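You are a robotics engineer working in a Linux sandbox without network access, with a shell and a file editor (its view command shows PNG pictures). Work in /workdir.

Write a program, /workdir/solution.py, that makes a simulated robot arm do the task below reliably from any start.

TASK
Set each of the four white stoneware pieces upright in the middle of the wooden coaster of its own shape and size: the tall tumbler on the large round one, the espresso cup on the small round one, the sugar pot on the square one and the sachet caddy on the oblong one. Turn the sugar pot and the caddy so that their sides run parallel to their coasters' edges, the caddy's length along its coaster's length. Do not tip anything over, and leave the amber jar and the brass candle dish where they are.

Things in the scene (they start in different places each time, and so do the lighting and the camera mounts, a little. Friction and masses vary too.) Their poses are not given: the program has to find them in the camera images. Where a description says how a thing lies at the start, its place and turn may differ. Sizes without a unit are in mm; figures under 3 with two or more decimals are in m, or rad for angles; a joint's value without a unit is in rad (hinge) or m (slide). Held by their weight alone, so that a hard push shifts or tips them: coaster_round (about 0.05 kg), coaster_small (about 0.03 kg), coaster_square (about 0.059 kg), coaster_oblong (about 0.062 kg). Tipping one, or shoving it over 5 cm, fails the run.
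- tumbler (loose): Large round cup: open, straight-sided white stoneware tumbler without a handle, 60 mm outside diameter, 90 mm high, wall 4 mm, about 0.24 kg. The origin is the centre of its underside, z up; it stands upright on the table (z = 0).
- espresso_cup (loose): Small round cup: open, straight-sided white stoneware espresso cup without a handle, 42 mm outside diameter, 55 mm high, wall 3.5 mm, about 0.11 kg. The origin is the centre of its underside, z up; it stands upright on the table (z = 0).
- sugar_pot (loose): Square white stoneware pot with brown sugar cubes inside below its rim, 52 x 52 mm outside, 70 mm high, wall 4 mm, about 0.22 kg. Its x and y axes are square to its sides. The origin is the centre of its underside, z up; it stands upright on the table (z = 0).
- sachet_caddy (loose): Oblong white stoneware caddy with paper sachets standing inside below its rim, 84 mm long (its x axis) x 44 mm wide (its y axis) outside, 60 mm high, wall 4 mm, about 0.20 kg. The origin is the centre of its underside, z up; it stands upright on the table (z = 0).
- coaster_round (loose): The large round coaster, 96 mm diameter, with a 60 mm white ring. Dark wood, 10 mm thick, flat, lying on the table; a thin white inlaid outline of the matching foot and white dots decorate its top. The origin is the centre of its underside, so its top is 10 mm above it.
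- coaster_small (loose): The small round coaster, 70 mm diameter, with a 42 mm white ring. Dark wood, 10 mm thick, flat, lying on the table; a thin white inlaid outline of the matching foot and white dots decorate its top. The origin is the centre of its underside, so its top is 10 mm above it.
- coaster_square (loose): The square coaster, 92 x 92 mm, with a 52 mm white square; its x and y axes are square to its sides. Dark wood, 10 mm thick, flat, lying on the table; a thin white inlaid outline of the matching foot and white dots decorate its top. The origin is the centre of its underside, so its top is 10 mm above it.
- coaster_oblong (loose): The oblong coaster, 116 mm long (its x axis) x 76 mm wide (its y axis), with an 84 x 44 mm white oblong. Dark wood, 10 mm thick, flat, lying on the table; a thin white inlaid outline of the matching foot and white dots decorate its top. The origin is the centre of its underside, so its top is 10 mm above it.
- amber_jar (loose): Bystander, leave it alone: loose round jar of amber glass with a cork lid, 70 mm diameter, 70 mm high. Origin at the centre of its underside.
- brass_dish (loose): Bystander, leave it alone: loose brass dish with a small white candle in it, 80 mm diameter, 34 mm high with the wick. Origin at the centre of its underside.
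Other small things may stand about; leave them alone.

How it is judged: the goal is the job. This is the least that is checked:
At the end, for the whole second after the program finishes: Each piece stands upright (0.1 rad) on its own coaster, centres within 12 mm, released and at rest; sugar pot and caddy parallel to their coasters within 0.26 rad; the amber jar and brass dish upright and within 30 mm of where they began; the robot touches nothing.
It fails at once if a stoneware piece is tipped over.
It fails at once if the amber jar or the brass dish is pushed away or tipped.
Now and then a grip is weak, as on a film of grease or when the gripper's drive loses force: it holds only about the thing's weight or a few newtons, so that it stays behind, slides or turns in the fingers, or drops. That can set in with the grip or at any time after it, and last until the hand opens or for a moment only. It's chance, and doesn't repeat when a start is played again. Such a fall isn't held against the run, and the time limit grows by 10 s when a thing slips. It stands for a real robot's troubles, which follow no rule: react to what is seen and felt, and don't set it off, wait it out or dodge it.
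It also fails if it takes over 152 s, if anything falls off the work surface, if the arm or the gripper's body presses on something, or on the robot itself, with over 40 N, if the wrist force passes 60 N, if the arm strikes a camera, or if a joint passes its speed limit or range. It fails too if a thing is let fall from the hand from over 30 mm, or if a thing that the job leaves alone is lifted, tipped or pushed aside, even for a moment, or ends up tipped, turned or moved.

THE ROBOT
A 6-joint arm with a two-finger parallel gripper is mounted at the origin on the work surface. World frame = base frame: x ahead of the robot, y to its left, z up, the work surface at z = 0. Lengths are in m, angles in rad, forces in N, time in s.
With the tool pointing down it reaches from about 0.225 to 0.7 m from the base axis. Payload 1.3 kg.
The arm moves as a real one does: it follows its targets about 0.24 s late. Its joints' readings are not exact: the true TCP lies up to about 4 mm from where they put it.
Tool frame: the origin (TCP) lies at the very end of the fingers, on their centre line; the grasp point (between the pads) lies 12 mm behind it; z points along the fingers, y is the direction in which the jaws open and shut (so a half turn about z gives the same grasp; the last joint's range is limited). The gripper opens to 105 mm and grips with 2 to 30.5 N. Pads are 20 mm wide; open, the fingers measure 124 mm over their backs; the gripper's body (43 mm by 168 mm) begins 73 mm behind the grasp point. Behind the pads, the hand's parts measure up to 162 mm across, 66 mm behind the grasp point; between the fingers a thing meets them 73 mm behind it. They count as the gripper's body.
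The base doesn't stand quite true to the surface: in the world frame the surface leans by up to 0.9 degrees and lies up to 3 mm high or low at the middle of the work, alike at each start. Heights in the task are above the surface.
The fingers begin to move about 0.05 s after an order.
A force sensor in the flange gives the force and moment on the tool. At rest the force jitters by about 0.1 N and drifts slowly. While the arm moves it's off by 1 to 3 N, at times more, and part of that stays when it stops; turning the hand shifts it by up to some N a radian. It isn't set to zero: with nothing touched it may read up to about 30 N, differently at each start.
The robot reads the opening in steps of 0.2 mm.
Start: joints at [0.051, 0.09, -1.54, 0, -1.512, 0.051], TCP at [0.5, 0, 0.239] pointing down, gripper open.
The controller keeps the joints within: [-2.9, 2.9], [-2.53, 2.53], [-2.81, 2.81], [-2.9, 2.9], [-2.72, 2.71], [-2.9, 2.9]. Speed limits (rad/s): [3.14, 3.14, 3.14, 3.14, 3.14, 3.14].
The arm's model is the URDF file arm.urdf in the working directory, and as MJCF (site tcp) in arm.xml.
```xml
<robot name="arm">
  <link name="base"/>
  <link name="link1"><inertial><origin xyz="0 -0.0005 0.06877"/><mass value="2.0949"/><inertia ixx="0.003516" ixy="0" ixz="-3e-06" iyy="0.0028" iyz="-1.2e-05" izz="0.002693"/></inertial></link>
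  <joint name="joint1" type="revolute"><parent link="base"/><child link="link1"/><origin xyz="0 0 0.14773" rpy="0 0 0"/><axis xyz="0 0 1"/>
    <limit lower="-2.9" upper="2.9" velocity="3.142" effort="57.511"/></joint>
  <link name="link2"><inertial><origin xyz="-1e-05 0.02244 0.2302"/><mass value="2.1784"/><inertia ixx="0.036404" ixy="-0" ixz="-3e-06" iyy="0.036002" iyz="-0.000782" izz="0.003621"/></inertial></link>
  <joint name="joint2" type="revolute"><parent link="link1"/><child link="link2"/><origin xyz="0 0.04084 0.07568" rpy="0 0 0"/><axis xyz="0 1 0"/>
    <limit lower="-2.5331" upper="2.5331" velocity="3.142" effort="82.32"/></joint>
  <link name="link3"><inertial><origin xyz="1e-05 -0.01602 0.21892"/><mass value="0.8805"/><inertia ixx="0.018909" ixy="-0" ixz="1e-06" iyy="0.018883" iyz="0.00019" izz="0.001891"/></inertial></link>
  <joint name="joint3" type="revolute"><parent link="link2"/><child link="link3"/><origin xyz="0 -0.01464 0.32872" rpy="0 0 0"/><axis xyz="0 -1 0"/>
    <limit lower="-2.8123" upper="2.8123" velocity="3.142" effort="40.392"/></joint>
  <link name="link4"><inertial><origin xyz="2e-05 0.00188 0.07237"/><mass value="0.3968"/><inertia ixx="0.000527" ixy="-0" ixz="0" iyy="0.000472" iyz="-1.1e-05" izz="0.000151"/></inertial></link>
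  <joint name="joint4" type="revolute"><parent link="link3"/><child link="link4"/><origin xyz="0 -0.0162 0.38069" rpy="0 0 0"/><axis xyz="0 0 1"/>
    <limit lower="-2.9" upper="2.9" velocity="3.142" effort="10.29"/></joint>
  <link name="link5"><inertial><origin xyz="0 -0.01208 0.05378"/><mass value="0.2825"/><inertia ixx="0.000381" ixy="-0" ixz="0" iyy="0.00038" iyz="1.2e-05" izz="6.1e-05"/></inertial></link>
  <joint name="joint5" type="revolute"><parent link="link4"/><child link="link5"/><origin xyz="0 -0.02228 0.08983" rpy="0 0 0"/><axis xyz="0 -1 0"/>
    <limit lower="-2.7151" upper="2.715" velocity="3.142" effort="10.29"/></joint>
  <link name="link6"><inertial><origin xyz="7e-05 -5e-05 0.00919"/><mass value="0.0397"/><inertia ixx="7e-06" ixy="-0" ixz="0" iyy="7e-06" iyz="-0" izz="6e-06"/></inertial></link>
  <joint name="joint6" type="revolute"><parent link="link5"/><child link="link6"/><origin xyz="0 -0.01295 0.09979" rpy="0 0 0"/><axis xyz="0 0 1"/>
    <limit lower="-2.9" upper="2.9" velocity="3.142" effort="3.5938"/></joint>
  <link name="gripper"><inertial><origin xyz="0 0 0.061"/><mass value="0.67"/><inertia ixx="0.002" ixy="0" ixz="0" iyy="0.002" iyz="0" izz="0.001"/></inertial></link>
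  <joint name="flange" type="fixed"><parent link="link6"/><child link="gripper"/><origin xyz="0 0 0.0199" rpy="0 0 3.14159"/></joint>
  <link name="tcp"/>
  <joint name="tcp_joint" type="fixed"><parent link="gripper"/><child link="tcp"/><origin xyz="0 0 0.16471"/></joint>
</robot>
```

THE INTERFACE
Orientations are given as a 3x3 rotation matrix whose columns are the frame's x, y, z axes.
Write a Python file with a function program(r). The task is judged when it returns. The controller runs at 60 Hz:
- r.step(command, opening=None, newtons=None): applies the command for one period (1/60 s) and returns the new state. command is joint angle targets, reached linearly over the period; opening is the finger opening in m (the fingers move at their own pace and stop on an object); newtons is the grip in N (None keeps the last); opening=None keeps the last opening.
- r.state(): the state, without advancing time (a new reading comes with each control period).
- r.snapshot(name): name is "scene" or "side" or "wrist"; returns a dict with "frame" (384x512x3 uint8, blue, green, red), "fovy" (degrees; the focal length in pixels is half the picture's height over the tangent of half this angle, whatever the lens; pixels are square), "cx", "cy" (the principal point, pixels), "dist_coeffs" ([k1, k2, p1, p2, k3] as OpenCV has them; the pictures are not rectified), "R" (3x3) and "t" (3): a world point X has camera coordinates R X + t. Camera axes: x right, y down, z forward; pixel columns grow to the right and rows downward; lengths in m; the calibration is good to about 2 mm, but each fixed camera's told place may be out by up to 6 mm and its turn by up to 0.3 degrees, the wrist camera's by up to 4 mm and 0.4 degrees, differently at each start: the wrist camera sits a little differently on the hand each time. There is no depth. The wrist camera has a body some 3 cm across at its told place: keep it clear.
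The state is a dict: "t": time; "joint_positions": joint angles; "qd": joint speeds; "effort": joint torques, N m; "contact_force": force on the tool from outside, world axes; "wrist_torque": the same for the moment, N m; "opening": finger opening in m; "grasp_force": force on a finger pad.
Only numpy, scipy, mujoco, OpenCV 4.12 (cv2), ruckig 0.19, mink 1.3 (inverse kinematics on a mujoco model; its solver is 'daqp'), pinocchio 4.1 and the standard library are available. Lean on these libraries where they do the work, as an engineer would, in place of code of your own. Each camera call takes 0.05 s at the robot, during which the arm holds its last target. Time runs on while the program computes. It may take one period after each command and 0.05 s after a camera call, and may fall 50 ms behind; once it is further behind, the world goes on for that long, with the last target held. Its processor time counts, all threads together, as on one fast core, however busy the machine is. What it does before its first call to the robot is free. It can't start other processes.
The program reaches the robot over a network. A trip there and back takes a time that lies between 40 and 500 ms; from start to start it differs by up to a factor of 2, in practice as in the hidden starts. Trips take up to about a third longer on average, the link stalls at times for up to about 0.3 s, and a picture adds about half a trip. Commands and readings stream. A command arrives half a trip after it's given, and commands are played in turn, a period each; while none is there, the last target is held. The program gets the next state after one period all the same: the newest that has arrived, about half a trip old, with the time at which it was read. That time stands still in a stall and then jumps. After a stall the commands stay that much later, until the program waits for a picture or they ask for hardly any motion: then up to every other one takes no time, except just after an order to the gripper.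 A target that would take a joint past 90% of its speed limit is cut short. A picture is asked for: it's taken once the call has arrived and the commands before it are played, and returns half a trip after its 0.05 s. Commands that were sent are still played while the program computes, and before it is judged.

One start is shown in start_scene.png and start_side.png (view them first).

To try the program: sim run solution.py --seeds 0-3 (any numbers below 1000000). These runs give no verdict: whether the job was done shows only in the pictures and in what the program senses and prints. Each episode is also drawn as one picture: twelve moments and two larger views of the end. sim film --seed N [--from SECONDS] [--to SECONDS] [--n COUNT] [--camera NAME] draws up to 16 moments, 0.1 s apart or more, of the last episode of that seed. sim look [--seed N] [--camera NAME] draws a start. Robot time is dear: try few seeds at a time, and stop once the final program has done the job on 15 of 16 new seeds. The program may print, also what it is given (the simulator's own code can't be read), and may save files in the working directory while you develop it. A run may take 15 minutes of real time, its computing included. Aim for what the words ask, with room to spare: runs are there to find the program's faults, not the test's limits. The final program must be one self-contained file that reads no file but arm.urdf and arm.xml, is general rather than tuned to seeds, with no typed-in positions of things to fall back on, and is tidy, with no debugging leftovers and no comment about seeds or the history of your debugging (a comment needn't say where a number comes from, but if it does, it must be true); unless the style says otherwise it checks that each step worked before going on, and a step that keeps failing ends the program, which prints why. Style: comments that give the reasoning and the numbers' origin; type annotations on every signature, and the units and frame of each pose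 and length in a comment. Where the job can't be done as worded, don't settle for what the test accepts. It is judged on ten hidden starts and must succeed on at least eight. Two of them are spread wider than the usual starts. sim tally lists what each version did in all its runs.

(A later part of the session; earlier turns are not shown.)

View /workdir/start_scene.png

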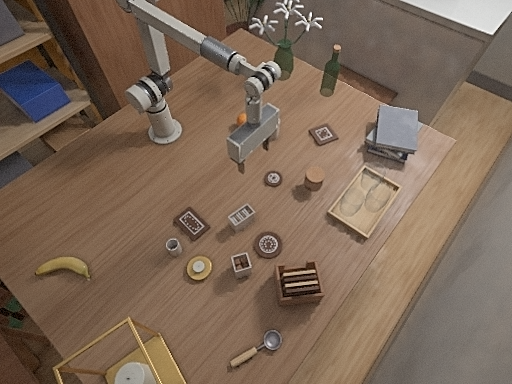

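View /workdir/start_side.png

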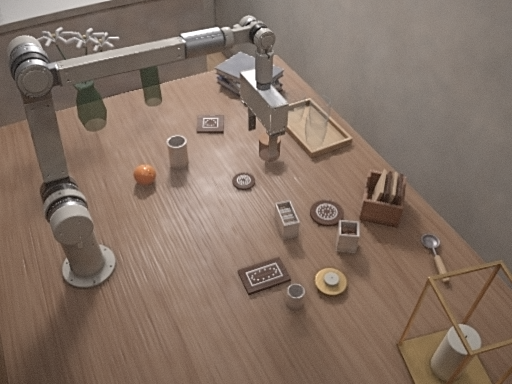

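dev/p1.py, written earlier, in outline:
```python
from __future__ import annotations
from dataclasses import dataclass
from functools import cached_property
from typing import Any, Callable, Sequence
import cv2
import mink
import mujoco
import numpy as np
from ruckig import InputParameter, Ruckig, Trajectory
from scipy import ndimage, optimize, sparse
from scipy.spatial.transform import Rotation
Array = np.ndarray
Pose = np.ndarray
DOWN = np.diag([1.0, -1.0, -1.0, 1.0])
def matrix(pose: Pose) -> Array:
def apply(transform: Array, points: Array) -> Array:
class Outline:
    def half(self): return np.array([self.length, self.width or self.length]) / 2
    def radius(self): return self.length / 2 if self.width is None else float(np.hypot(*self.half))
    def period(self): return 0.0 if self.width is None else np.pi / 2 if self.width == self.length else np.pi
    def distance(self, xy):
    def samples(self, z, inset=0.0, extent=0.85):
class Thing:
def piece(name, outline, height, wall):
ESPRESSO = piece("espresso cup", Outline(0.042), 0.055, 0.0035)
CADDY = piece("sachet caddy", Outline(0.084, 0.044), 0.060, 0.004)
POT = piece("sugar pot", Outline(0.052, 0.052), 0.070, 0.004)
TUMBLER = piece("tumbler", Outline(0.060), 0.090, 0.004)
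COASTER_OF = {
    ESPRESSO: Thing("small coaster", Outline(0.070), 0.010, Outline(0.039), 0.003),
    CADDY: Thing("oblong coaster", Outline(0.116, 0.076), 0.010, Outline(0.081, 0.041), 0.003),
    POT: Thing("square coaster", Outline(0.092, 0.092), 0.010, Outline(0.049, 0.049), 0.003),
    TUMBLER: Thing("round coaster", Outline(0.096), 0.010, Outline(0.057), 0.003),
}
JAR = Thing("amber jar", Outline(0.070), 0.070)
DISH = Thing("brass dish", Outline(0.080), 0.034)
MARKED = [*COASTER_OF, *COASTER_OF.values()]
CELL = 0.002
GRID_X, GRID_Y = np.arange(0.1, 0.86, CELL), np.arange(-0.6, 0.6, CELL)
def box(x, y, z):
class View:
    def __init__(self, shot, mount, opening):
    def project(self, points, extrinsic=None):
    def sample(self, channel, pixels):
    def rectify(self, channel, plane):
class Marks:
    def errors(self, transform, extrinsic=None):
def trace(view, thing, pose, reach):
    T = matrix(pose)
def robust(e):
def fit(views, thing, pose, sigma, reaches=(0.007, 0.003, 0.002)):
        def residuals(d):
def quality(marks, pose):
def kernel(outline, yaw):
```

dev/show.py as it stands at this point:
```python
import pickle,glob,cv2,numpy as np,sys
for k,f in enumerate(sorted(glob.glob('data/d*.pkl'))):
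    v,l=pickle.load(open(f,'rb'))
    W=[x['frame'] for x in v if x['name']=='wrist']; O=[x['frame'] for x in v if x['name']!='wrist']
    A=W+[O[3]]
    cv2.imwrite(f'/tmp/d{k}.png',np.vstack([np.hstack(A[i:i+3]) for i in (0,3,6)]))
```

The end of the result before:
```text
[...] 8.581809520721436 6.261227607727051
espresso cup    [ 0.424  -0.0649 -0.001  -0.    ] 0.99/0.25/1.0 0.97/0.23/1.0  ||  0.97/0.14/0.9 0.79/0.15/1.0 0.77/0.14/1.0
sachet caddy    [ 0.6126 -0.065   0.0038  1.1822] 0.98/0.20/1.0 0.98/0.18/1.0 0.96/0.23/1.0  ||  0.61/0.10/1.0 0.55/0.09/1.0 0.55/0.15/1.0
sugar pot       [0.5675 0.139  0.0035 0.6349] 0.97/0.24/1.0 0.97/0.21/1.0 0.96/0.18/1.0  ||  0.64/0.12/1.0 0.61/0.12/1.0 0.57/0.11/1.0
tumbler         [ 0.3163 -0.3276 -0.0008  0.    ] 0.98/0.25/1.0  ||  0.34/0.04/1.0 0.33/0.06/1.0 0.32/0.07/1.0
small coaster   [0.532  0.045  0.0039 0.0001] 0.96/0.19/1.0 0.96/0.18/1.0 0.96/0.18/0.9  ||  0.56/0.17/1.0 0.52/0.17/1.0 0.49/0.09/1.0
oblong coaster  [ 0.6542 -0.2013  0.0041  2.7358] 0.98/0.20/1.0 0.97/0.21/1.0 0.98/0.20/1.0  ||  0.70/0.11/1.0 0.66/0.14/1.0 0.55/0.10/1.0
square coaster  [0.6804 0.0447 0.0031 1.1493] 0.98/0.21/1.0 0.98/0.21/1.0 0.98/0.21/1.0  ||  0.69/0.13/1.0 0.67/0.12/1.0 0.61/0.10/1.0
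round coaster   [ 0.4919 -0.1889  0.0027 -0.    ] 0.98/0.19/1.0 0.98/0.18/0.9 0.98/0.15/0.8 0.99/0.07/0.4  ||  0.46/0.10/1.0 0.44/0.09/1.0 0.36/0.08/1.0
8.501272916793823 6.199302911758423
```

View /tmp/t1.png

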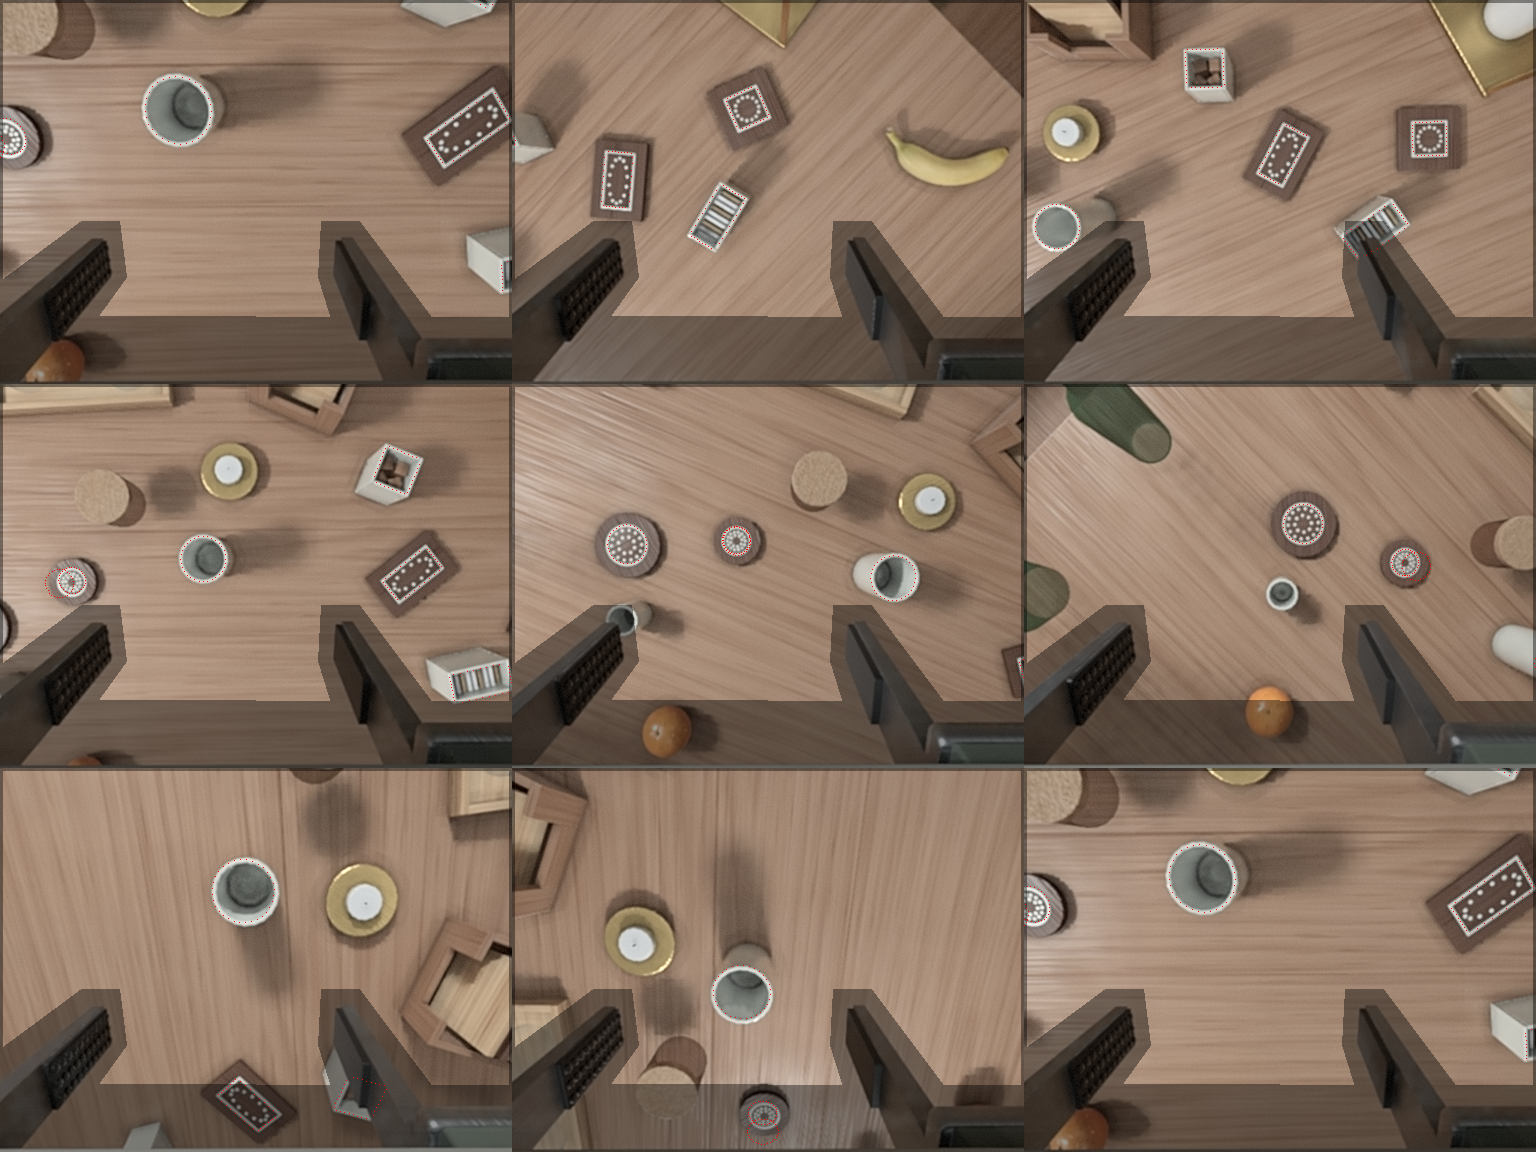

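```bash
cd /workdir; cat > dev/t2.py <<'E'
import sys,pickle,glob,time; sys.path.insert(0,'dev')
import p1
from p1 import *
np.set_printoptions(precision=4,suppress=True,linewidth=170)
M=np.eye(4); M[:3,:3]=[[0.001,-0.9588,-0.2841],[1,0.0008,0.0008],[-0.0006,-0.2841,0.9588]]; M[:3,3]=[0.0754,0.0191,-0.146]; M=np.linalg.inv(M)
def cands(V,thing):
    plane = matrix(np.array([0, 0, thing.height, 0, 0, 0]))
    s=0;n=0
    for view in V:
        hat = cv2.morphologyEx(view.blue, cv2.MORPH_TOPHAT, cv2.getStructuringElement(cv2.MORPH_ELLIPSE, (9, 9)))
        s=s+view.rectify(hat / (hat + 30) * view.clear, plane); n=n+view.rectify(view.clear,plane)
    ridge=s/(n+0.3)
    yaws = np.arange(0, thing.band.period or 0.1, np.pi / 24)
    maps = np.array([cv2.filter2D(ridge, -1, kernel(thing.band, a), borderType=cv2.BORDER_CONSTANT) for a in yaws])
    score = maps.max(axis=0); out=[]
    for _ in range(3):
        i, j = np.unravel_index(score.argmax(), score.shape)
        out.append((np.array([GRID_X[i], GRID_Y[j], 0, 0, 0, yaws[maps[:, i, j].argmax()]]), score[i,j]))
        cv2.circle(score, (int(j), int(i)), 20, -1, -1)
    return out
for k,f in enumerate(sorted(glob.glob('data/*.pkl'))):
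    v,l=pickle.load(open(f,'rb')); W=[x for x in v if x['name']=='wrist']; V=[View(x,M,0.105) for x in W][:8 if 'data/d' in f else 6]
    P={}; obs=[]
    for ti,th in enumerate(MARKED):
        C=cands(V,th); best=None; txt=''
        for p,s in C:
            r=[fit([x],th,p,np.array([.01,.01,.004,1e-4,1e-4,.1])) for x in V]; r=[(a,m[0]) for a,m in r if m[0].seen>0.6]
            q=np.mean([quality(m,a) for a,m in r]) if r else 0; txt+=f' {s:.2f}/{q:.2f}/{len(r)}'
            if best is None or q>best[0]+.1: best=(q,p,r)
        print(th.name.ljust(15),txt)
        P[ti]=best[1]; obs+=[(ti,m,V.index(m.view)) for a,m in best[2] if quality(m,a)>.7]
    def res(x,ret=False):
        Mo=matrix(x[:6]*[.003,.003,.003,.005,.005,.005]); pl=x[6:9]*[.003,.01,.01]; ob=x[9:9+24].reshape(8,3); sc=x[33:41]*0.003; nv=x[41:].reshape(-1,6)*[.0005,.0005,.0005,.0005,.0005,.0005]
        out=[]
        for ti,m,vi in obs:
            p=P[ti].copy(); p[[0,1,5]]+=ob[ti]*[.02,.02,.2]; p[2]=pl[0]+pl[1]*(p[0]-.5)+pl[2]*p[1]
            n=MARKED[ti].band; pts=m.points.copy(); pts[:,:2]*=1+sc[ti]/n.half
            e=((m.view.project(apply(matrix(p),pts),matrix(nv[vi])@Mo@m.view.told)-m.pixels)*m.normals).sum(1)
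            out.append(robust(e)*m.weights)
        return out if ret else np.concatenate(out+[x])
    x=optimize.leastsq(res,np.zeros(41+6*len(V)),epsfcn=1e-8)[0]
    print('mount',x[:6]*[3,3,3,5,5,5],'plane',x[6:9]*[3,10,10],'size',x[33:41]*6,'rms',np.sqrt(np.mean(np.concatenate(res(x,True))**2)))
    print(x[41:].reshape(-1,6).T*.5)
E
python dev/t2.py
```

```text
espresso cup     0.21/0.95/3 0.06/0.36/1 0.06/0.55/2
sachet caddy     0.13/0.96/2 0.06/0.35/2 0.06/0.36/2
sugar pot        0.13/0.96/2 0.07/0.57/2 0.05/0.42/2
tumbler          0.18/0.97/2 0.06/0.22/1 0.03/0.16/1
small coaster    0.15/0.98/2 0.06/0.45/4 0.06/0.28/2
oblong coaster   0.18/0.98/2 0.07/0.49/4 0.06/0.34/3
square coaster   0.17/0.99/4 0.10/0.73/2 0.06/0.35/4
round coaster    0.14/0.98/4 0.06/0.19/4 0.06/0.34/2
mount [ 2.5752  0.8821  0.3059  4.3875 -3.0691 -4.2465] plane [-0.0503  2.4823  7.0238] size [-0.4641  0.4771  0.0462 -0.3306  0.3845  0.5477  0.3614  0.2524] rms 0.15226114530582524
[[ 0.1959  0.0172 -0.2132 -0.1319 -0.026   0.2282]
 [-0.057  -0.1136 -0.1517 -0.2373  0.2381  0.3457]
 [ 0.0797  0.3583  0.0684  0.0976 -0.1378 -0.4578]
 [ 0.0111  0.0297  0.0523  0.1331 -0.0501 -0.1325]
 [ 0.0981  0.0576 -0.1518 -0.1129 -0.0393  0.1174]
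 [ 0.0401 -0.0166 -0.0699 -0.076   0.0481  0.0318]]
espresso cup     0.19/0.95/3 0.07/0.57/2 0.07/0.36/1
sachet caddy     0.10/0.93/2 0.06/0.48/2 0.05/0.47/2
sugar pot        0.17/0.97/2 0.10/0.61/2 0.06/0.00/0
tumbler          0.17/0.94/3 0.04/0.19/3 0.03/0.25/2
small coaster    0.18/0.97/2 0.06/0.41/3 0.06/0.36/4
oblong coaster   0.08/0.49/4 0.08/0.00/0 0.06/0.45/2
square coaster   0.18/0.98/4 0.08/0.72/1 0.07/0.40/2
round coaster    0.14/0.97/4 0.07/0.23/3 0.05/0.34/1
mount [ 3.4575  1.0478 -2.0812  2.7318 -6.9653 -2.2699] plane [2.2984 3.6217 5.7196] size [-0.2886  0.3103  0.0335 -0.3062  0.3836  0.      0.2577  0.2667] rms 0.17715445442538172
[[ 0.222  -0.0154 -0.1132  0.0174 -0.2372  0.2202]
 [-0.0812 -0.1635 -0.2052 -0.2603  0.4782  0.2604]
 [ 0.1184  0.2149  0.1534  0.3097 -0.3541 -0.5006]
 [ 0.0183  0.0532  0.1477  0.1194 -0.1591 -0.1522]
 [ 0.1235  0.016  -0.2323 -0.0411 -0.1022  0.1659]
 [-0.0165  0.1531  0.0093 -0.1328  0.0667 -0.1025]]
espresso cup     0.20/0.97/2 0.05/0.33/3 0.05/0.28/1
sachet caddy     0.07/0.00/0 0.05/0.00/0 0.04/0.35/2
sugar pot        0.14/0.97/4 0.06/0.00/0 0.05/0.36/2
tumbler          0.17/0.96/2 0.04/0.25/1 0.04/0.22/2
small coaster    0.11/0.96/3 0.08/0.36/1 0.07/0.48/4
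oblong coaster   0.09/0.00/0 0.07/0.55/2 0.06/0.33/1
square coaster   0.18/0.98/2 0.07/0.38/4 0.06/0.00/0
round coaster    0.14/0.98/3 0.06/0.21/2 0.05/0.22/2
mount [-0.3514  3.5071 -0.6788  5.0791 -3.0325 -2.6099] plane [ 1.6432 -1.0888  6.6494] size [-0.3234  0.      0.1722 -0.2131  0.6023  0.      0.1805  0.2974] rms 0.15521207151575575
[[ 0.0674  0.0347 -0.0578  0.1939 -0.3115  0.0635]
 [-0.054  -0.0534 -0.1416 -0.114   0.2907  0.1687]
 [ 0.0933  0.028   0.1646  0.0451 -0.1905 -0.1595]
 [ 0.0587  0.0082  0.0769  0.0403 -0.0886 -0.0449]
 [ 0.0608  0.0249 -0.0741  0.0735 -0.1253  0.0099]
 [-0.0559  0.08    0.0119 -0.0166 -0.0425 -0.0031]]
espresso cup     0.13/0.00/0 0.07/0.28/3 0.05/0.35/2
sachet caddy     0.18/0.98/2 0.08/0.54/2 0.07/0.48/2
sugar pot        0.16/0.95/3 0.06/0.56/2 0.05/0.31/2
tumbler          0.14/0.93/4 0.05/0.26/2 0.04/0.20/3
small coaster    0.12/0.98/3 0.11/0.63/1 0.07/0.41/1
oblong coaster   0.17/0.97/4 0.08/0.55/2 0.07/0.49/2
square coaster   0.16/0.98/3 0.10/0.50/2 0.09/0.43/2
round coaster    0.09/0.95/1 0.07/0.25/3 0.05/0.35/4
mount [ 3.5942  3.9142 -0.3048  4.595  -2.6085  1.7347] plane [1.3768 1.6865 8.0013] size [ 0.      0.2603  0.0416 -0.4053  0.3229  0.3927  0.1175  0.2831] rms 0.17746605123183243
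[[ 0.1364  0.0404 -0.0143 -0.0048 -0.3364  0.2763]
 [-0.0098 -0.1866 -0.1584 -0.2163  0.5037  0.1737]
 [ 0.051   0.2035  0.0637  0.3489 -0.414  -0.2619]
 [ 0.0151  0.031   0.1019  0.1359 -0.1795 -0.0589]
 [ 0.0808  0.0024 -0.0608 -0.0989 -0.1507  0.2009]
 [-0.0133  0.1342 -0.0085 -0.0832  0.1566 -0.1684]]
espresso cup     0.15/0.97/6 0.06/0.60/2 0.05/0.30/3
sachet caddy     0.15/0.95/4 0.07/0.38/1 0.06/0.32/1
sugar pot        0.14/0.95/2 0.05/0.40/1 0.05/0.34/3
tumbler          0.15/0.95/4 0.05/0.34/1 0.04/0.31/2
small coaster    0.15/0.97/2 0.05/0.42/7 0.05/0.34/3
oblong coaster   0.12/0.96/5 0.07/0.31/1 0.06/0.32/2
square coaster   0.10/0.96/3 0.07/0.64/5 0.06/0.34/1
round coaster    0.10/0.97/7 0.06/0.24/3 0.04/0.30/5
mount [ 4.1056  1.3235 -1.3822  0.6919 -3.4175 -0.7189] plane [3.4414 6.1025 9.1838] size [-0.2839  0.3658  0.1763 -0.3549  0.645   0.5631  0.2279  0.2902] rms 0.18154208356452137
[[ 0.0428 -0.1172  0.1751  0.0852 -0.1605 -0.1178  0.0515  0.1516]
 [ 0.0392 -0.0222  0.0485 -0.0121 -0.094  -0.2105  0.238   0.0489]
 [-0.3019  0.0291 -0.0016 -0.0984  0.1889  0.4085 -0.1407 -0.1226]
 [ 0.0038  0.024   0.0204  0.0239  0.0781  0.1383 -0.1136 -0.168 ]
 [-0.0168 -0.0569  0.2295  0.0329 -0.2243 -0.2893  0.1584  0.1316]
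 [-0.0153 -0.0641  0.0519 -0.0097  0.0025 -0.0253  0.2182 -0.1652]]
espresso cup     0.17/0.97/1 0.06/0.44/2 0.05/0.30/2
sachet caddy     0.15/0.98/2 0.07/0.43/2 0.06/0.50/2
sugar pot        0.16/0.98/2 0.08/0.71/2 0.05/0.23/3
tumbler          0.18/0.97/6 0.04/0.24/2 0.04/0.28/1
small coaster    0.10/0.95/3 0.09/0.35/2 0.06/0.33/4
oblong coaster   0.19/0.98/4 0.08/0.49/2 0.07/0.38/3
square coaster   0.18/0.99/2 0.10/0.63/4 0.06/0.42/2
round coaster    0.13/0.96/2 0.08/0.20/2 0.05/0.32/4
mount [ 1.516   1.8786 -0.7891  1.7974 -0.5563 -3.1569] plane [2.3478 2.1884 6.0606] size [-0.3617  0.2571  0.0427 -0.2885  0.4648  0.4163  0.3032  0.4487] rms 0.14506163951284906
[[-0.2022  0.1251  0.068  -0.0474 -0.0154  0.1735 -0.1262  0.0662]
 [-0.1234 -0.06   -0.0435 -0.0611  0.0148  0.0192  0.0972  0.2084]
 [ 0.0705 -0.0682  0.0638  0.0837 -0.0753 -0.0048 -0.0078 -0.0839]
 [ 0.0237  0.0425  0.035   0.0381 -0.0028 -0.0093 -0.0288 -0.0804]
 [-0.1088  0.0531  0.0746 -0.0537 -0.0379  0.0865 -0.0382  0.0188]
 [ 0.0136 -0.0068  0.02   -0.0391 -0.0159  0.0141 -0.0088 -0.0088]]
espresso cup     0.12/0.96/6 0.07/0.37/3 0.07/0.52/2
sachet caddy     0.15/0.96/3 0.06/0.53/3 0.06/0.46/4
sugar pot        0.19/0.97/2 0.06/0.55/3 0.05/0.32/2
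tumbler          0.13/0.97/3 0.04/0.25/2 0.04/0.00/0
small coaster    0.15/0.95/2 0.06/0.35/4 0.06/0.36/3
oblong coaster   0.18/0.98/3 0.06/0.38/4 0.06/0.37/3
square coaster   0.12/0.98/6 0.09/0.70/4 0.07/0.37/3
round coaster    0.13/0.98/3 0.06/0.25/6 0.05/0.38/3
mount [ 4.2466 -1.4051  0.8612  4.7427 -3.039   3.778 ] plane [2.0801 1.5033 7.889 ] size [-0.341   0.2976  0.2467 -0.2327  0.5913  0.5651  0.412   0.4249] rms 0.15159643447462506
[[-0.1029 -0.1248  0.1393  0.09   -0.0441 -0.0156 -0.0496  0.2237]
 [ 0.1111 -0.1178 -0.1085 -0.0777 -0.0213 -0.1098  0.0695  0.2149]
 [-0.0707 -0.0041  0.0189 -0.047   0.0472  0.2542  0.0687 -0.2434]
 [-0.0449  0.0386  0.0795  0.0373  0.0747  0.0492 -0.0452 -0.1422]
 [-0.0545 -0.0125  0.097   0.0279 -0.0906 -0.0752 -0.0143  0.0914]
 [-0.023   0.0645 -0.0286  0.0777 -0.0117 -0.0419  0.1208 -0.1201]]
espresso cup     0.18/0.96/5 0.05/0.29/2 0.05/0.31/3
sachet caddy     0.16/0.97/6 0.06/0.39/2 0.06/0.35/4
sugar pot        0.15/0.97/6 0.06/0.57/6 0.06/0.22/1
tumbler          0.19/0.98/1 0.05/0.24/5 0.03/0.23/5
small coaster    0.13/0.96/6 0.06/0.46/5 0.06/0.34/4
oblong coaster   0.19/0.97/3 0.07/0.34/5 0.07/0.57/5
square coaster   0.15/0.98/5 0.09/0.64/3 0.07/0.53/6
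round coaster    0.16/0.98/5 0.07/0.23/5 0.06/0.36/3
mount [1.2326 1.6794 0.3818 1.3199 0.3761 4.8927] plane [ 3.0367  4.3182 10.0867] size [-0.4358  0.2411  0.1536  0.0625  0.478   0.6116  0.2409  0.3124] rms 0.16053050634439103
[[-0.0272  0.0211 -0.0247  0.0982  0.0972 -0.3539  0.0445  0.1781]
 [ 0.1034 -0.0533 -0.0908 -0.0624 -0.0747 -0.1849  0.2602  0.148 ]
 [-0.4406 -0.0135  0.1552 -0.1494  0.4212  0.295  -0.0647 -0.1928]
 [-0.0405  0.0336  0.0287  0.0199  0.0678  0.1368 -0.0479 -0.1855]
 [ 0.0514  0.0034  0.1651  0.0556 -0.1463 -0.282   0.1125  0.0442]
 [-0.0402  0.0191  0.0117  0.0554  0.02   -0.0087  0.1275 -0.1359]]
```

```bash
cd /workdir; cat > dev/t3.py <<'E'
import sys,pickle,glob,time; sys.path.insert(0,'dev')
from p1 import *
M=np.eye(4); M[:3,:3]=[[0.001,-0.9588,-0.2841],[1,0.0008,0.0008],[-0.0006,-0.2841,0.9588]]; M[:3,3]=[0.0754,0.0191,-0.146]; M=np.linalg.inv(M)
def fuse(V,ch,z,mode='mean'):
    plane = matrix(np.array([0, 0, z, 0, 0, 0])); 
    A=np.array([v.rectify(c,plane) for v,c in zip(V,ch)]); W=np.array([v.rectify(v.clear,plane) for v in V])>0.99
    if mode=='mean': return (A*W).sum(0)/np.maximum(W.sum(0),1)
    return np.where(W.any(0),np.where(W,A,9).min(0),0)
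u=lambda a:cv2.cvtColor(np.clip(a,0,255).astype(np.uint8),cv2.COLOR_GRAY2BGR)[::-1,::-1][:330,40:-40]
out=[]
for k,f in enumerate(sorted(glob.glob('data/*.pkl'))):
    v,l=pickle.load(open(f,'rb')); W=[x for x in v if x['name']=='wrist']; V=[View(x,M,0.105) for x in W][:8 if 'data/d' in f else 6]
    wa=[v.warmth-np.median(v.warmth[v.clear>0]) for v in V]; ye=[v.yellowness-np.median(v.yellowness[v.clear>0]) for v in V]
    sp=[np.sqrt(np.maximum(cv2.cornerMinEigenVal(np.log(v.image[...,1]+1),5,ksize=3),0)) for v in V]; sp=[s/np.median(s[v.clear>0]) for s,v in zip(sp,V)]
    odd=[np.maximum(np.abs(y)/0.05,np.maximum(w/0.2,-w/0.25)) for w,y in zip(wa,ye)]
    out.append(np.hstack([u(128+400*fuse(V,wa,0.07)),u(128+1000*fuse(V,ye,0.07)),u(40*fuse(V,sp,0.07,'min')),u(128*fuse(V,odd,0.015,'min'))]))
cv2.imwrite('/tmp/f.png',np.vstack(out[:4])); cv2.imwrite('/tmp/g.png',np.vstack(out[4:]))
E
python dev/t3.py
```

View /tmp/g.png

View /tmp/f.png

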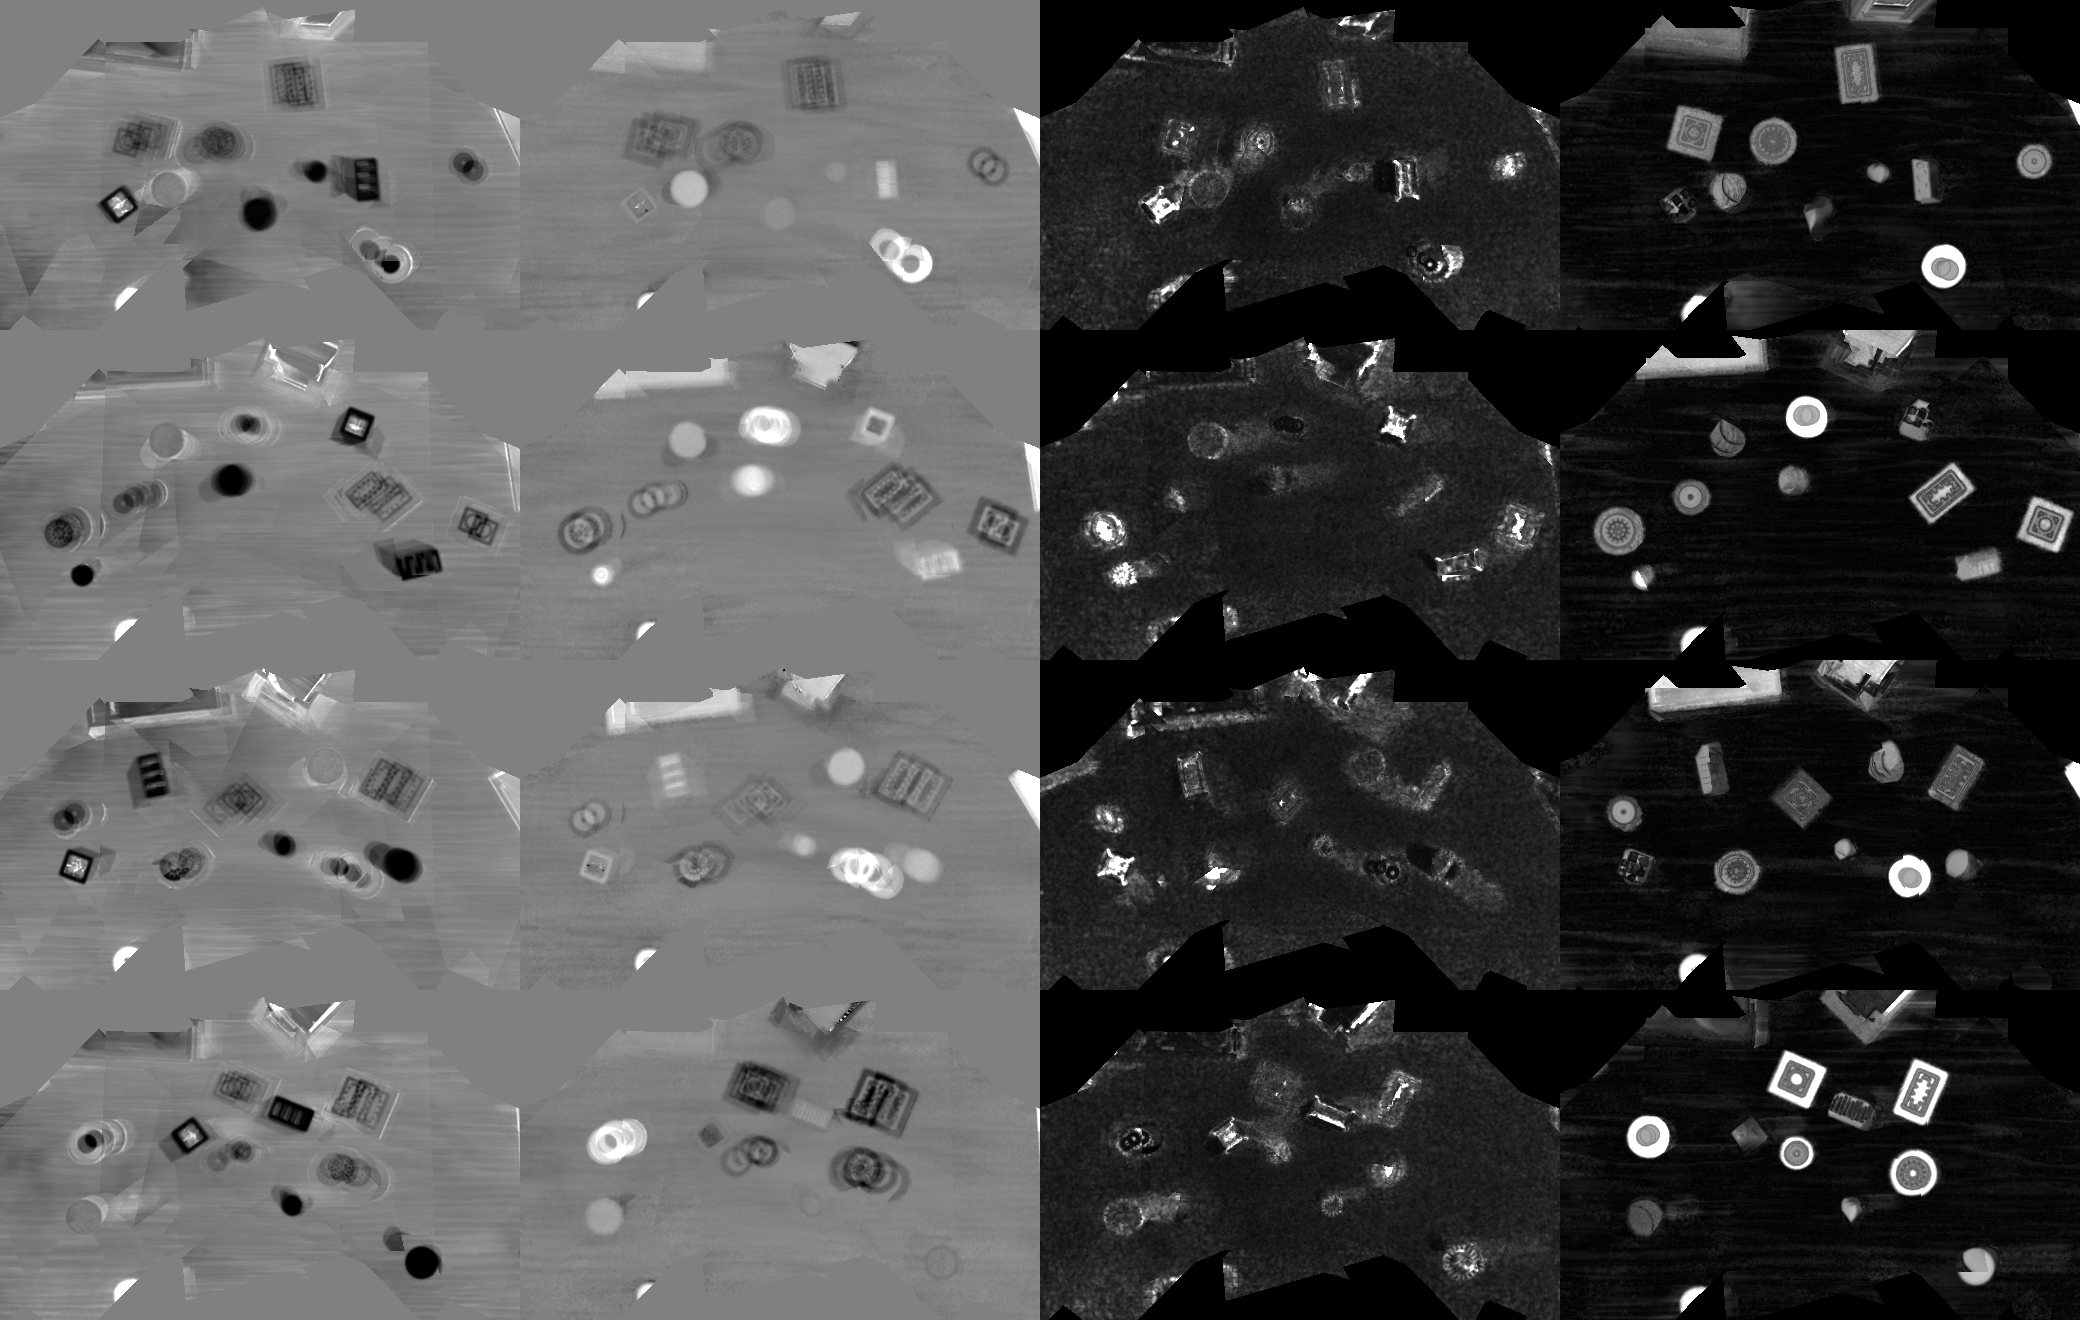

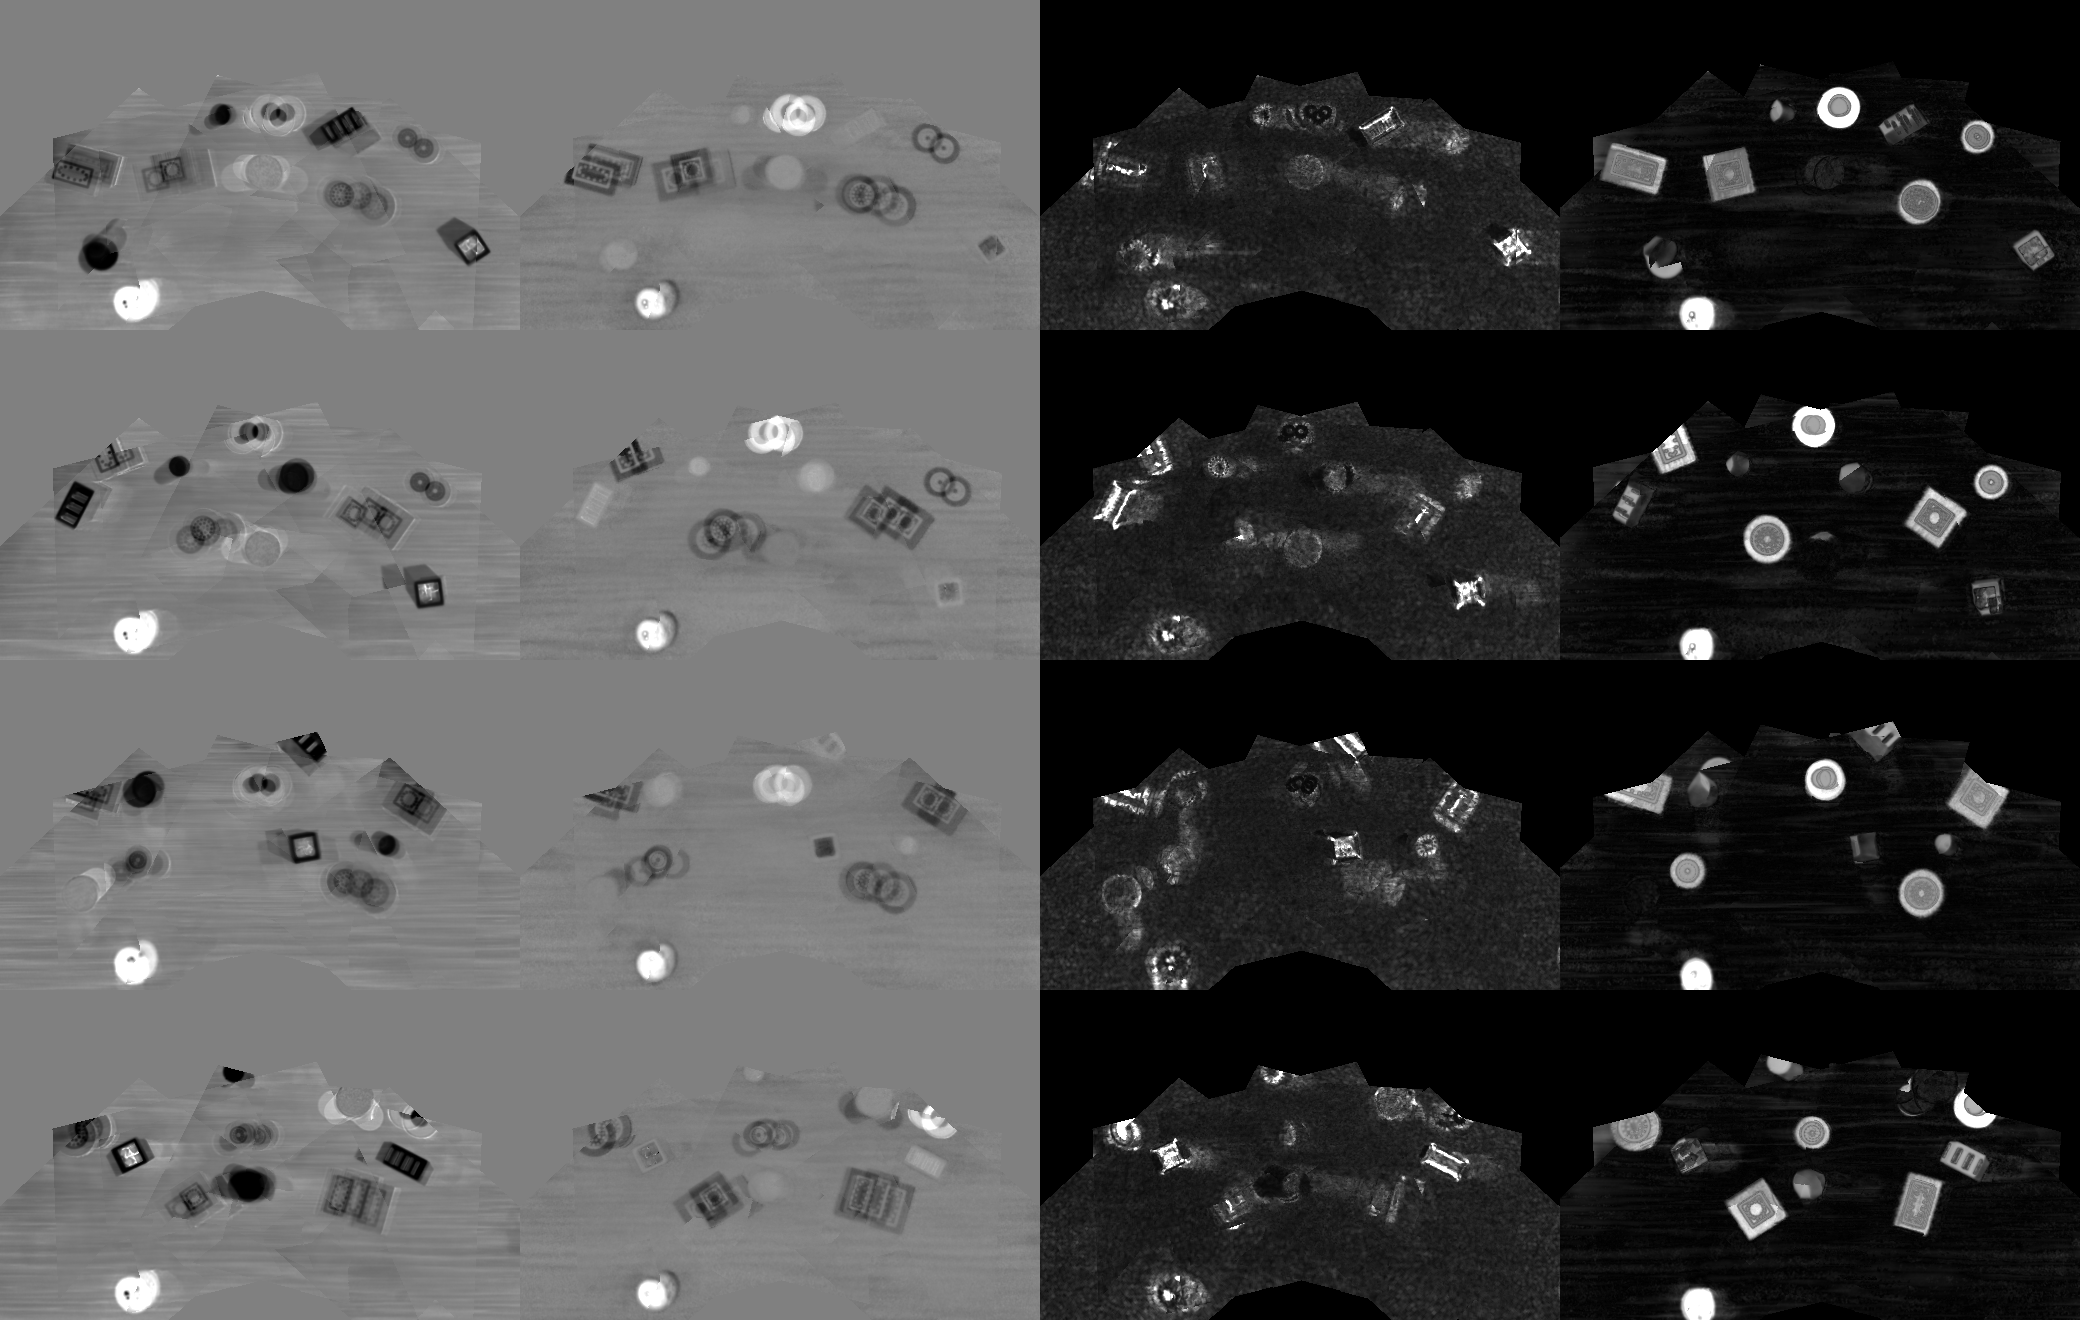

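```bash
cd /workdir; cat > solution.py <<'E'
"""Set four stoneware pieces on their coasters.

The wrist camera surveys the table and is calibrated on what it sees. Each piece is then
looked at from close by, gripped near its rim, carried low round the other things, measured
in the hand, lowered until the coaster is felt, released and checked from above.

Units: metres, radians, newtons and seconds; pixels where it says so.
Frames: the base frame is the world frame. A thing's frame has its origin in the middle of
its underside, z up and x along its length. The hand frame is the tool frame turned half
round about x: origin at the TCP, z up along the fingers, the jaws moving along y.
"""
from __future__ import annotations

from dataclasses import dataclass
from functools import cached_property
from typing import Any, Callable, Iterable, Sequence

import cv2
import mink
import mujoco
import numpy as np
from ruckig import ControlInterface, InputParameter, OutputParameter, Result, Ruckig
from scipy import ndimage, optimize, sparse

Array = np.ndarray
# x, y, z [m], lean about x and about y [rad] and yaw [rad], in the base frame. The yaw is
# not wrapped, so that a hand pose also says which way round the last joint has turned.
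Pose = np.ndarray


class Setback(Exception):
    """A step went wrong in a way that another try can mend."""


class Failure(Exception):
    """The job cannot go on."""


# ---------------------------------------------------------------------------- geometry

def pose_at(x: float, y: float, z: float, yaw: float = 0.0) -> Pose:
    """An upright pose [m, rad; base frame]."""
    return np.array([x, y, z, 0.0, 0.0, yaw])


def matrix(pose: Pose) -> Array:
    """The 4x4 transform from the pose's own frame to the frame it is given in."""
    c, s = np.cos(pose[5]), np.sin(pose[5])
    leaning = cv2.Rodrigues(np.array([pose[3], pose[4], 0.0]))[0]
    transform = np.eye(4)
    transform[:3, :3] = leaning @ [[c, -s, 0], [s, c, 0], [0, 0, 1]]
    transform[:3, 3] = pose[:3]
    return transform


def vector(transform: Array, near_yaw: float) -> Pose:
    """The inverse of matrix(), with the yaw taken within half a turn of near_yaw."""
    axis = np.cross([0, 0, 1], transform[:3, 2])
    lean = axis / np.sinc(np.arccos(np.clip(transform[2, 2], -1, 1)) / np.pi)
    turn = cv2.Rodrigues(lean)[0].T @ transform[:3, :3]
    yaw = np.arctan2(turn[1, 0], turn[0, 0])
    return np.r_[transform[:3, 3], lean[:2], near_yaw + wrap(yaw - near_yaw, 2 * np.pi)]


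def wrap(angle: float, period: float) -> float:
    """The equivalent angle nearest to zero; period 0 stands for a round thing."""
    return (angle + period / 2) % period - period / 2 if period else 0.0


def apply(transform: Array, points: Array) -> Array:
    """Points [m] carried through a 4x4 transform."""
    return points @ transform[:3, :3].T + transform[:3, 3]


def along_axis(pose: Pose, length: float) -> Pose:
    """The pose moved by length [m] along its own z axis."""
    return np.r_[pose[:3] + length * matrix(pose)[:3, 2], pose[3:]]


def at_height(pose: Pose, z: float) -> Pose:
    """The pose moved straight up or down to z [m, base frame]."""
    return np.r_[pose[:2], z, pose[3:]]


def bearing(pose: Pose) -> float:
    """The direction [rad] in which the pose lies from the base axis."""
    return float(np.arctan2(pose[1], pose[0]))


def lattice(xs: Iterable[float], ys: Iterable[float], zs: Iterable[float]) -> Array:
    """All points with the given coordinates [m]."""
    return np.array([[x, y, z] for x in xs for y in ys for z in zs])


# -------------------------------------------------------------------------- the things

@dataclass(frozen=True)
class Outline:
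    """A rectangle or, without a width, a circle [m], centred in a thing's frame."""

    length: float
    width: float | None = None

    @property
    def half(self) -> Array:
        """Half the extent along x and y [m]."""
        return np.array([self.length, self.width or self.length]) / 2

    @property
    def radius(self) -> float:
        """Radius of the enclosing circle [m]."""
        return float(np.hypot(*self.half)) if self.width else self.length / 2

    @property
    def period(self) -> float:
        """The least turn [rad] that maps the outline on itself; 0 for a circle."""
        return {None: 0.0, self.length: np.pi / 2}.get(self.width, np.pi)

    def inset(self, depth: float) -> Outline:
        """The outline drawn depth [m] further in."""
        return Outline(self.length - 2 * depth, self.width and self.width - 2 * depth)

    def distance(self, xy: Array, pose: Pose) -> Array:
        """Distance [m] of points xy from the outline at pose (same frame); negative inside."""
        c, s = np.cos(pose[5]), np.sin(pose[5])
        local = (xy - pose[:2]) @ [[c, -s], [s, c]]
        if self.width is None:
            return np.linalg.norm(local, axis=-1) - self.radius
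        beyond = np.abs(local) - self.half
        return np.linalg.norm(np.maximum(beyond, 0), axis=-1) + np.minimum(beyond.max(axis=-1), 0)

    def samples(self, z: float, extent: float = 1.0) -> tuple[Array, Array]:
        """64 points at height z [m, thing's frame] and their outward normals.

        extent is the share of each side of a rectangle that the points cover.
        """
        if self.width is None:
            angles = np.arange(64) * np.pi / 32
            normals = np.c_[np.cos(angles), np.sin(angles)]
            points = normals * self.radius
        else:
            normals = np.repeat([[1.0, 0], [0, 1], [-1, 0], [0, -1]], 16, axis=0)
            sideways = np.tile(np.linspace(-extent, extent, 16), 4)[:, None] * normals[:, ::-1]
            points = (normals + sideways) * self.half
        return np.c_[points, np.full(64, z)], np.c_[normals, np.zeros(64)]


@dataclass(frozen=True)
class Thing:
    """An upright prism [m], with the white band on its top if it has one.

    A piece's band is its rim, a coaster's is its inlay; `band` is the band's outer outline.
    """

    name: str
    body: Outline
    height: float
    band: Outline | None = None
    band_width: float = 0.0

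    def hull(self, margin: float = 0.0) -> Array:
        """Points round the foot and the top [m, thing's frame], margin further out."""
        outline = self.body.inset(-margin)
        return np.vstack([outline.samples(z)[0] for z in (0.0, self.height + margin)])


# Sizes from the task, but for the inlays' width of 3 mm, which is read from the pictures.
ESPRESSO = Thing("espresso cup", Outline(0.042), 0.055, Outline(0.042), 0.0035)
CADDY = Thing("sachet caddy", Outline(0.084, 0.044), 0.060, Outline(0.084, 0.044), 0.004)
POT = Thing("sugar pot", Outline(0.052, 0.052), 0.070, Outline(0.052, 0.052), 0.004)
TUMBLER = Thing("tumbler", Outline(0.060), 0.090, Outline(0.060), 0.004)
COASTER_OF = {
    ESPRESSO: Thing("small coaster", Outline(0.070), 0.010, ESPRESSO.body, 0.003),
    CADDY: Thing("oblong coaster", Outline(0.116, 0.076), 0.010, CADDY.body, 0.003),
    POT: Thing("square coaster", Outline(0.092, 0.092), 0.010, POT.body, 0.003),
    TUMBLER: Thing("round coaster", Outline(0.096), 0.010, TUMBLER.body, 0.003),
}
PIECES, COASTERS = list(COASTER_OF), list(COASTER_OF.values())
JAR = Thing("amber jar", Outline(0.070), 0.070)
DISH = Thing("brass dish", Outline(0.080), 0.034)

# The hand [m, hand frame], from the task's figures.
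FINGER_HALF_WIDTH = 0.010
FINGER_THICKNESS = 0.010
CARRIAGE_Z, BODY_Z = 0.078, 0.085
BODY_HALF_X, BODY_HALF_Y = 0.0215, 0.084
MAX_OPENING = 0.105

# The map of the table [m, base frame]: the arm's reach ahead, and half a hand beyond.
CELL = 0.003
CELLS = np.stack(np.meshgrid(np.arange(0.06, 0.84, CELL), np.arange(-0.72, 0.72, CELL),
                             indexing="ij"), axis=-1)
REACH = (0.25, 0.72)  # distance from the base axis within which pieces are carried


# ---------------------------------------------------------------------------- pictures

class View:
    """An undistorted picture from the wrist camera, and where it was taken from."""

    def __init__(self, shot: dict[str, Any], mount: Array, opening: float) -> None:
        """mount takes the hand frame to the camera's; opening [m] places the fingers."""
        rows, cols = shot["frame"].shape[:2]
        focal = rows / 2 / np.tan(np.radians(shot["fovy"]) / 2)
        self.intrinsic = np.array([[focal, 0, shot["cx"]], [0, focal, shot["cy"]], [0, 0, 1]])
        maps = cv2.initUndistortRectifyMap(self.intrinsic, np.asarray(shot["dist_coeffs"]), None,
                                           self.intrinsic, (cols, rows), cv2.CV_32FC1)
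        image = cv2.remap(shot["frame"], *maps, cv2.INTER_CUBIC, borderMode=cv2.BORDER_REPLICATE)
        self.told = told_extrinsic(shot)
        self.extrinsic = self.told  # base frame to camera frame; Scene corrects it
        self.hand = np.linalg.inv(self.told) @ mount  # hand frame to base frame

        self.clear = np.zeros((rows, cols), np.float32)  # 1 where the hand hides nothing
        self.clear[3:-3, 3:-3] = 1
        slack = 0.004  # the camera's told place may be out by this much
        inner, outer = opening / 2 - slack, opening / 2 + FINGER_THICKNESS + slack
        parts = [lattice((-BODY_HALF_X, BODY_HALF_X), (-0.1, 0.1), (BODY_Z, 0.1))]
        for side in (-1, 1):
            parts.append(lattice((-FINGER_HALF_WIDTH - slack, FINGER_HALF_WIDTH + slack),
                                 (side * inner, side * outer), (-slack, BODY_Z)))
            parts.append(lattice((-BODY_HALF_X, BODY_HALF_X), (side * inner, side * 0.1),
                                 (CARRIAGE_Z - slack, BODY_Z)))
        for part in parts:
            self.blank(self.clear, apply(self.hand, part))

        # White differs most from wood in blue. Ratios of colours are blind to shadows; they
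        # are taken relative to the table, which fills most of every picture.
        self.blue = image[..., 0].astype(np.float32)
        self.logs = np.log(cv2.GaussianBlur(image.astype(np.float32), (0, 0), 0.8) + 1)
        b, g, r = cv2.split(self.logs)
        self.warmth = self.less_table(r - b)
        self.yellowness = self.less_table(2 * g - r - b)

    def less_table(self, channel: Array) -> Array:
        """The channel less its median."""
        return channel - np.median(channel[::4, ::4][self.clear[::4, ::4] > 0])

    @cached_property
    def ridges(self) -> Array:
        """Near 1 on thin white lines, near 0 elsewhere."""
        disc = cv2.getStructuringElement(cv2.MORPH_ELLIPSE, (9, 9))
        excess = cv2.morphologyEx(self.blue, cv2.MORPH_TOPHAT, disc)
        return excess / (excess + 30)  # wood grain stays well under 30 grey levels

    def project(self, points: Array, extrinsic: Array | None = None) -> Array:
        """Pixels of points [m, base frame]."""
        rays = apply(self.extrinsic if extrinsic is None else extrinsic, points) @ self.intrinsic.T
        return rays[..., :2] / np.maximum(rays[..., 2:], 1e-3)

    def blank(self, mask: Array, points: Array) -> None:
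        """Zero the mask under the convex hull of points [m, base frame]."""
        pixels = np.clip(self.project(points), -1e4, 1e4).astype(np.int32)
        cv2.fillConvexPoly(mask, cv2.convexHull(pixels), 0)

    def rectify(self, channel: Array, plane: Array) -> Array:
        """The channel on the map's cells, laid in the xy plane of a 4x4 transform."""
        x, y = CELLS[0, 0]
        to_plane = np.array([[0, CELL, x], [CELL, 0, y], [0, 0, 0], [0, 0, 1]])
        homography = self.intrinsic @ (self.extrinsic @ plane @ to_plane)[:3]
        return cv2.warpPerspective(channel, homography, CELLS.shape[1::-1],
                                   flags=cv2.INTER_LINEAR | cv2.WARP_INVERSE_MAP)


def told_extrinsic(shot: dict[str, Any]) -> Array:
    """The 4x4 transform from the base frame to the camera's, as the robot tells it."""
    return np.vstack([np.c_[shot["R"], shot["t"]], [0, 0, 0, 1]])


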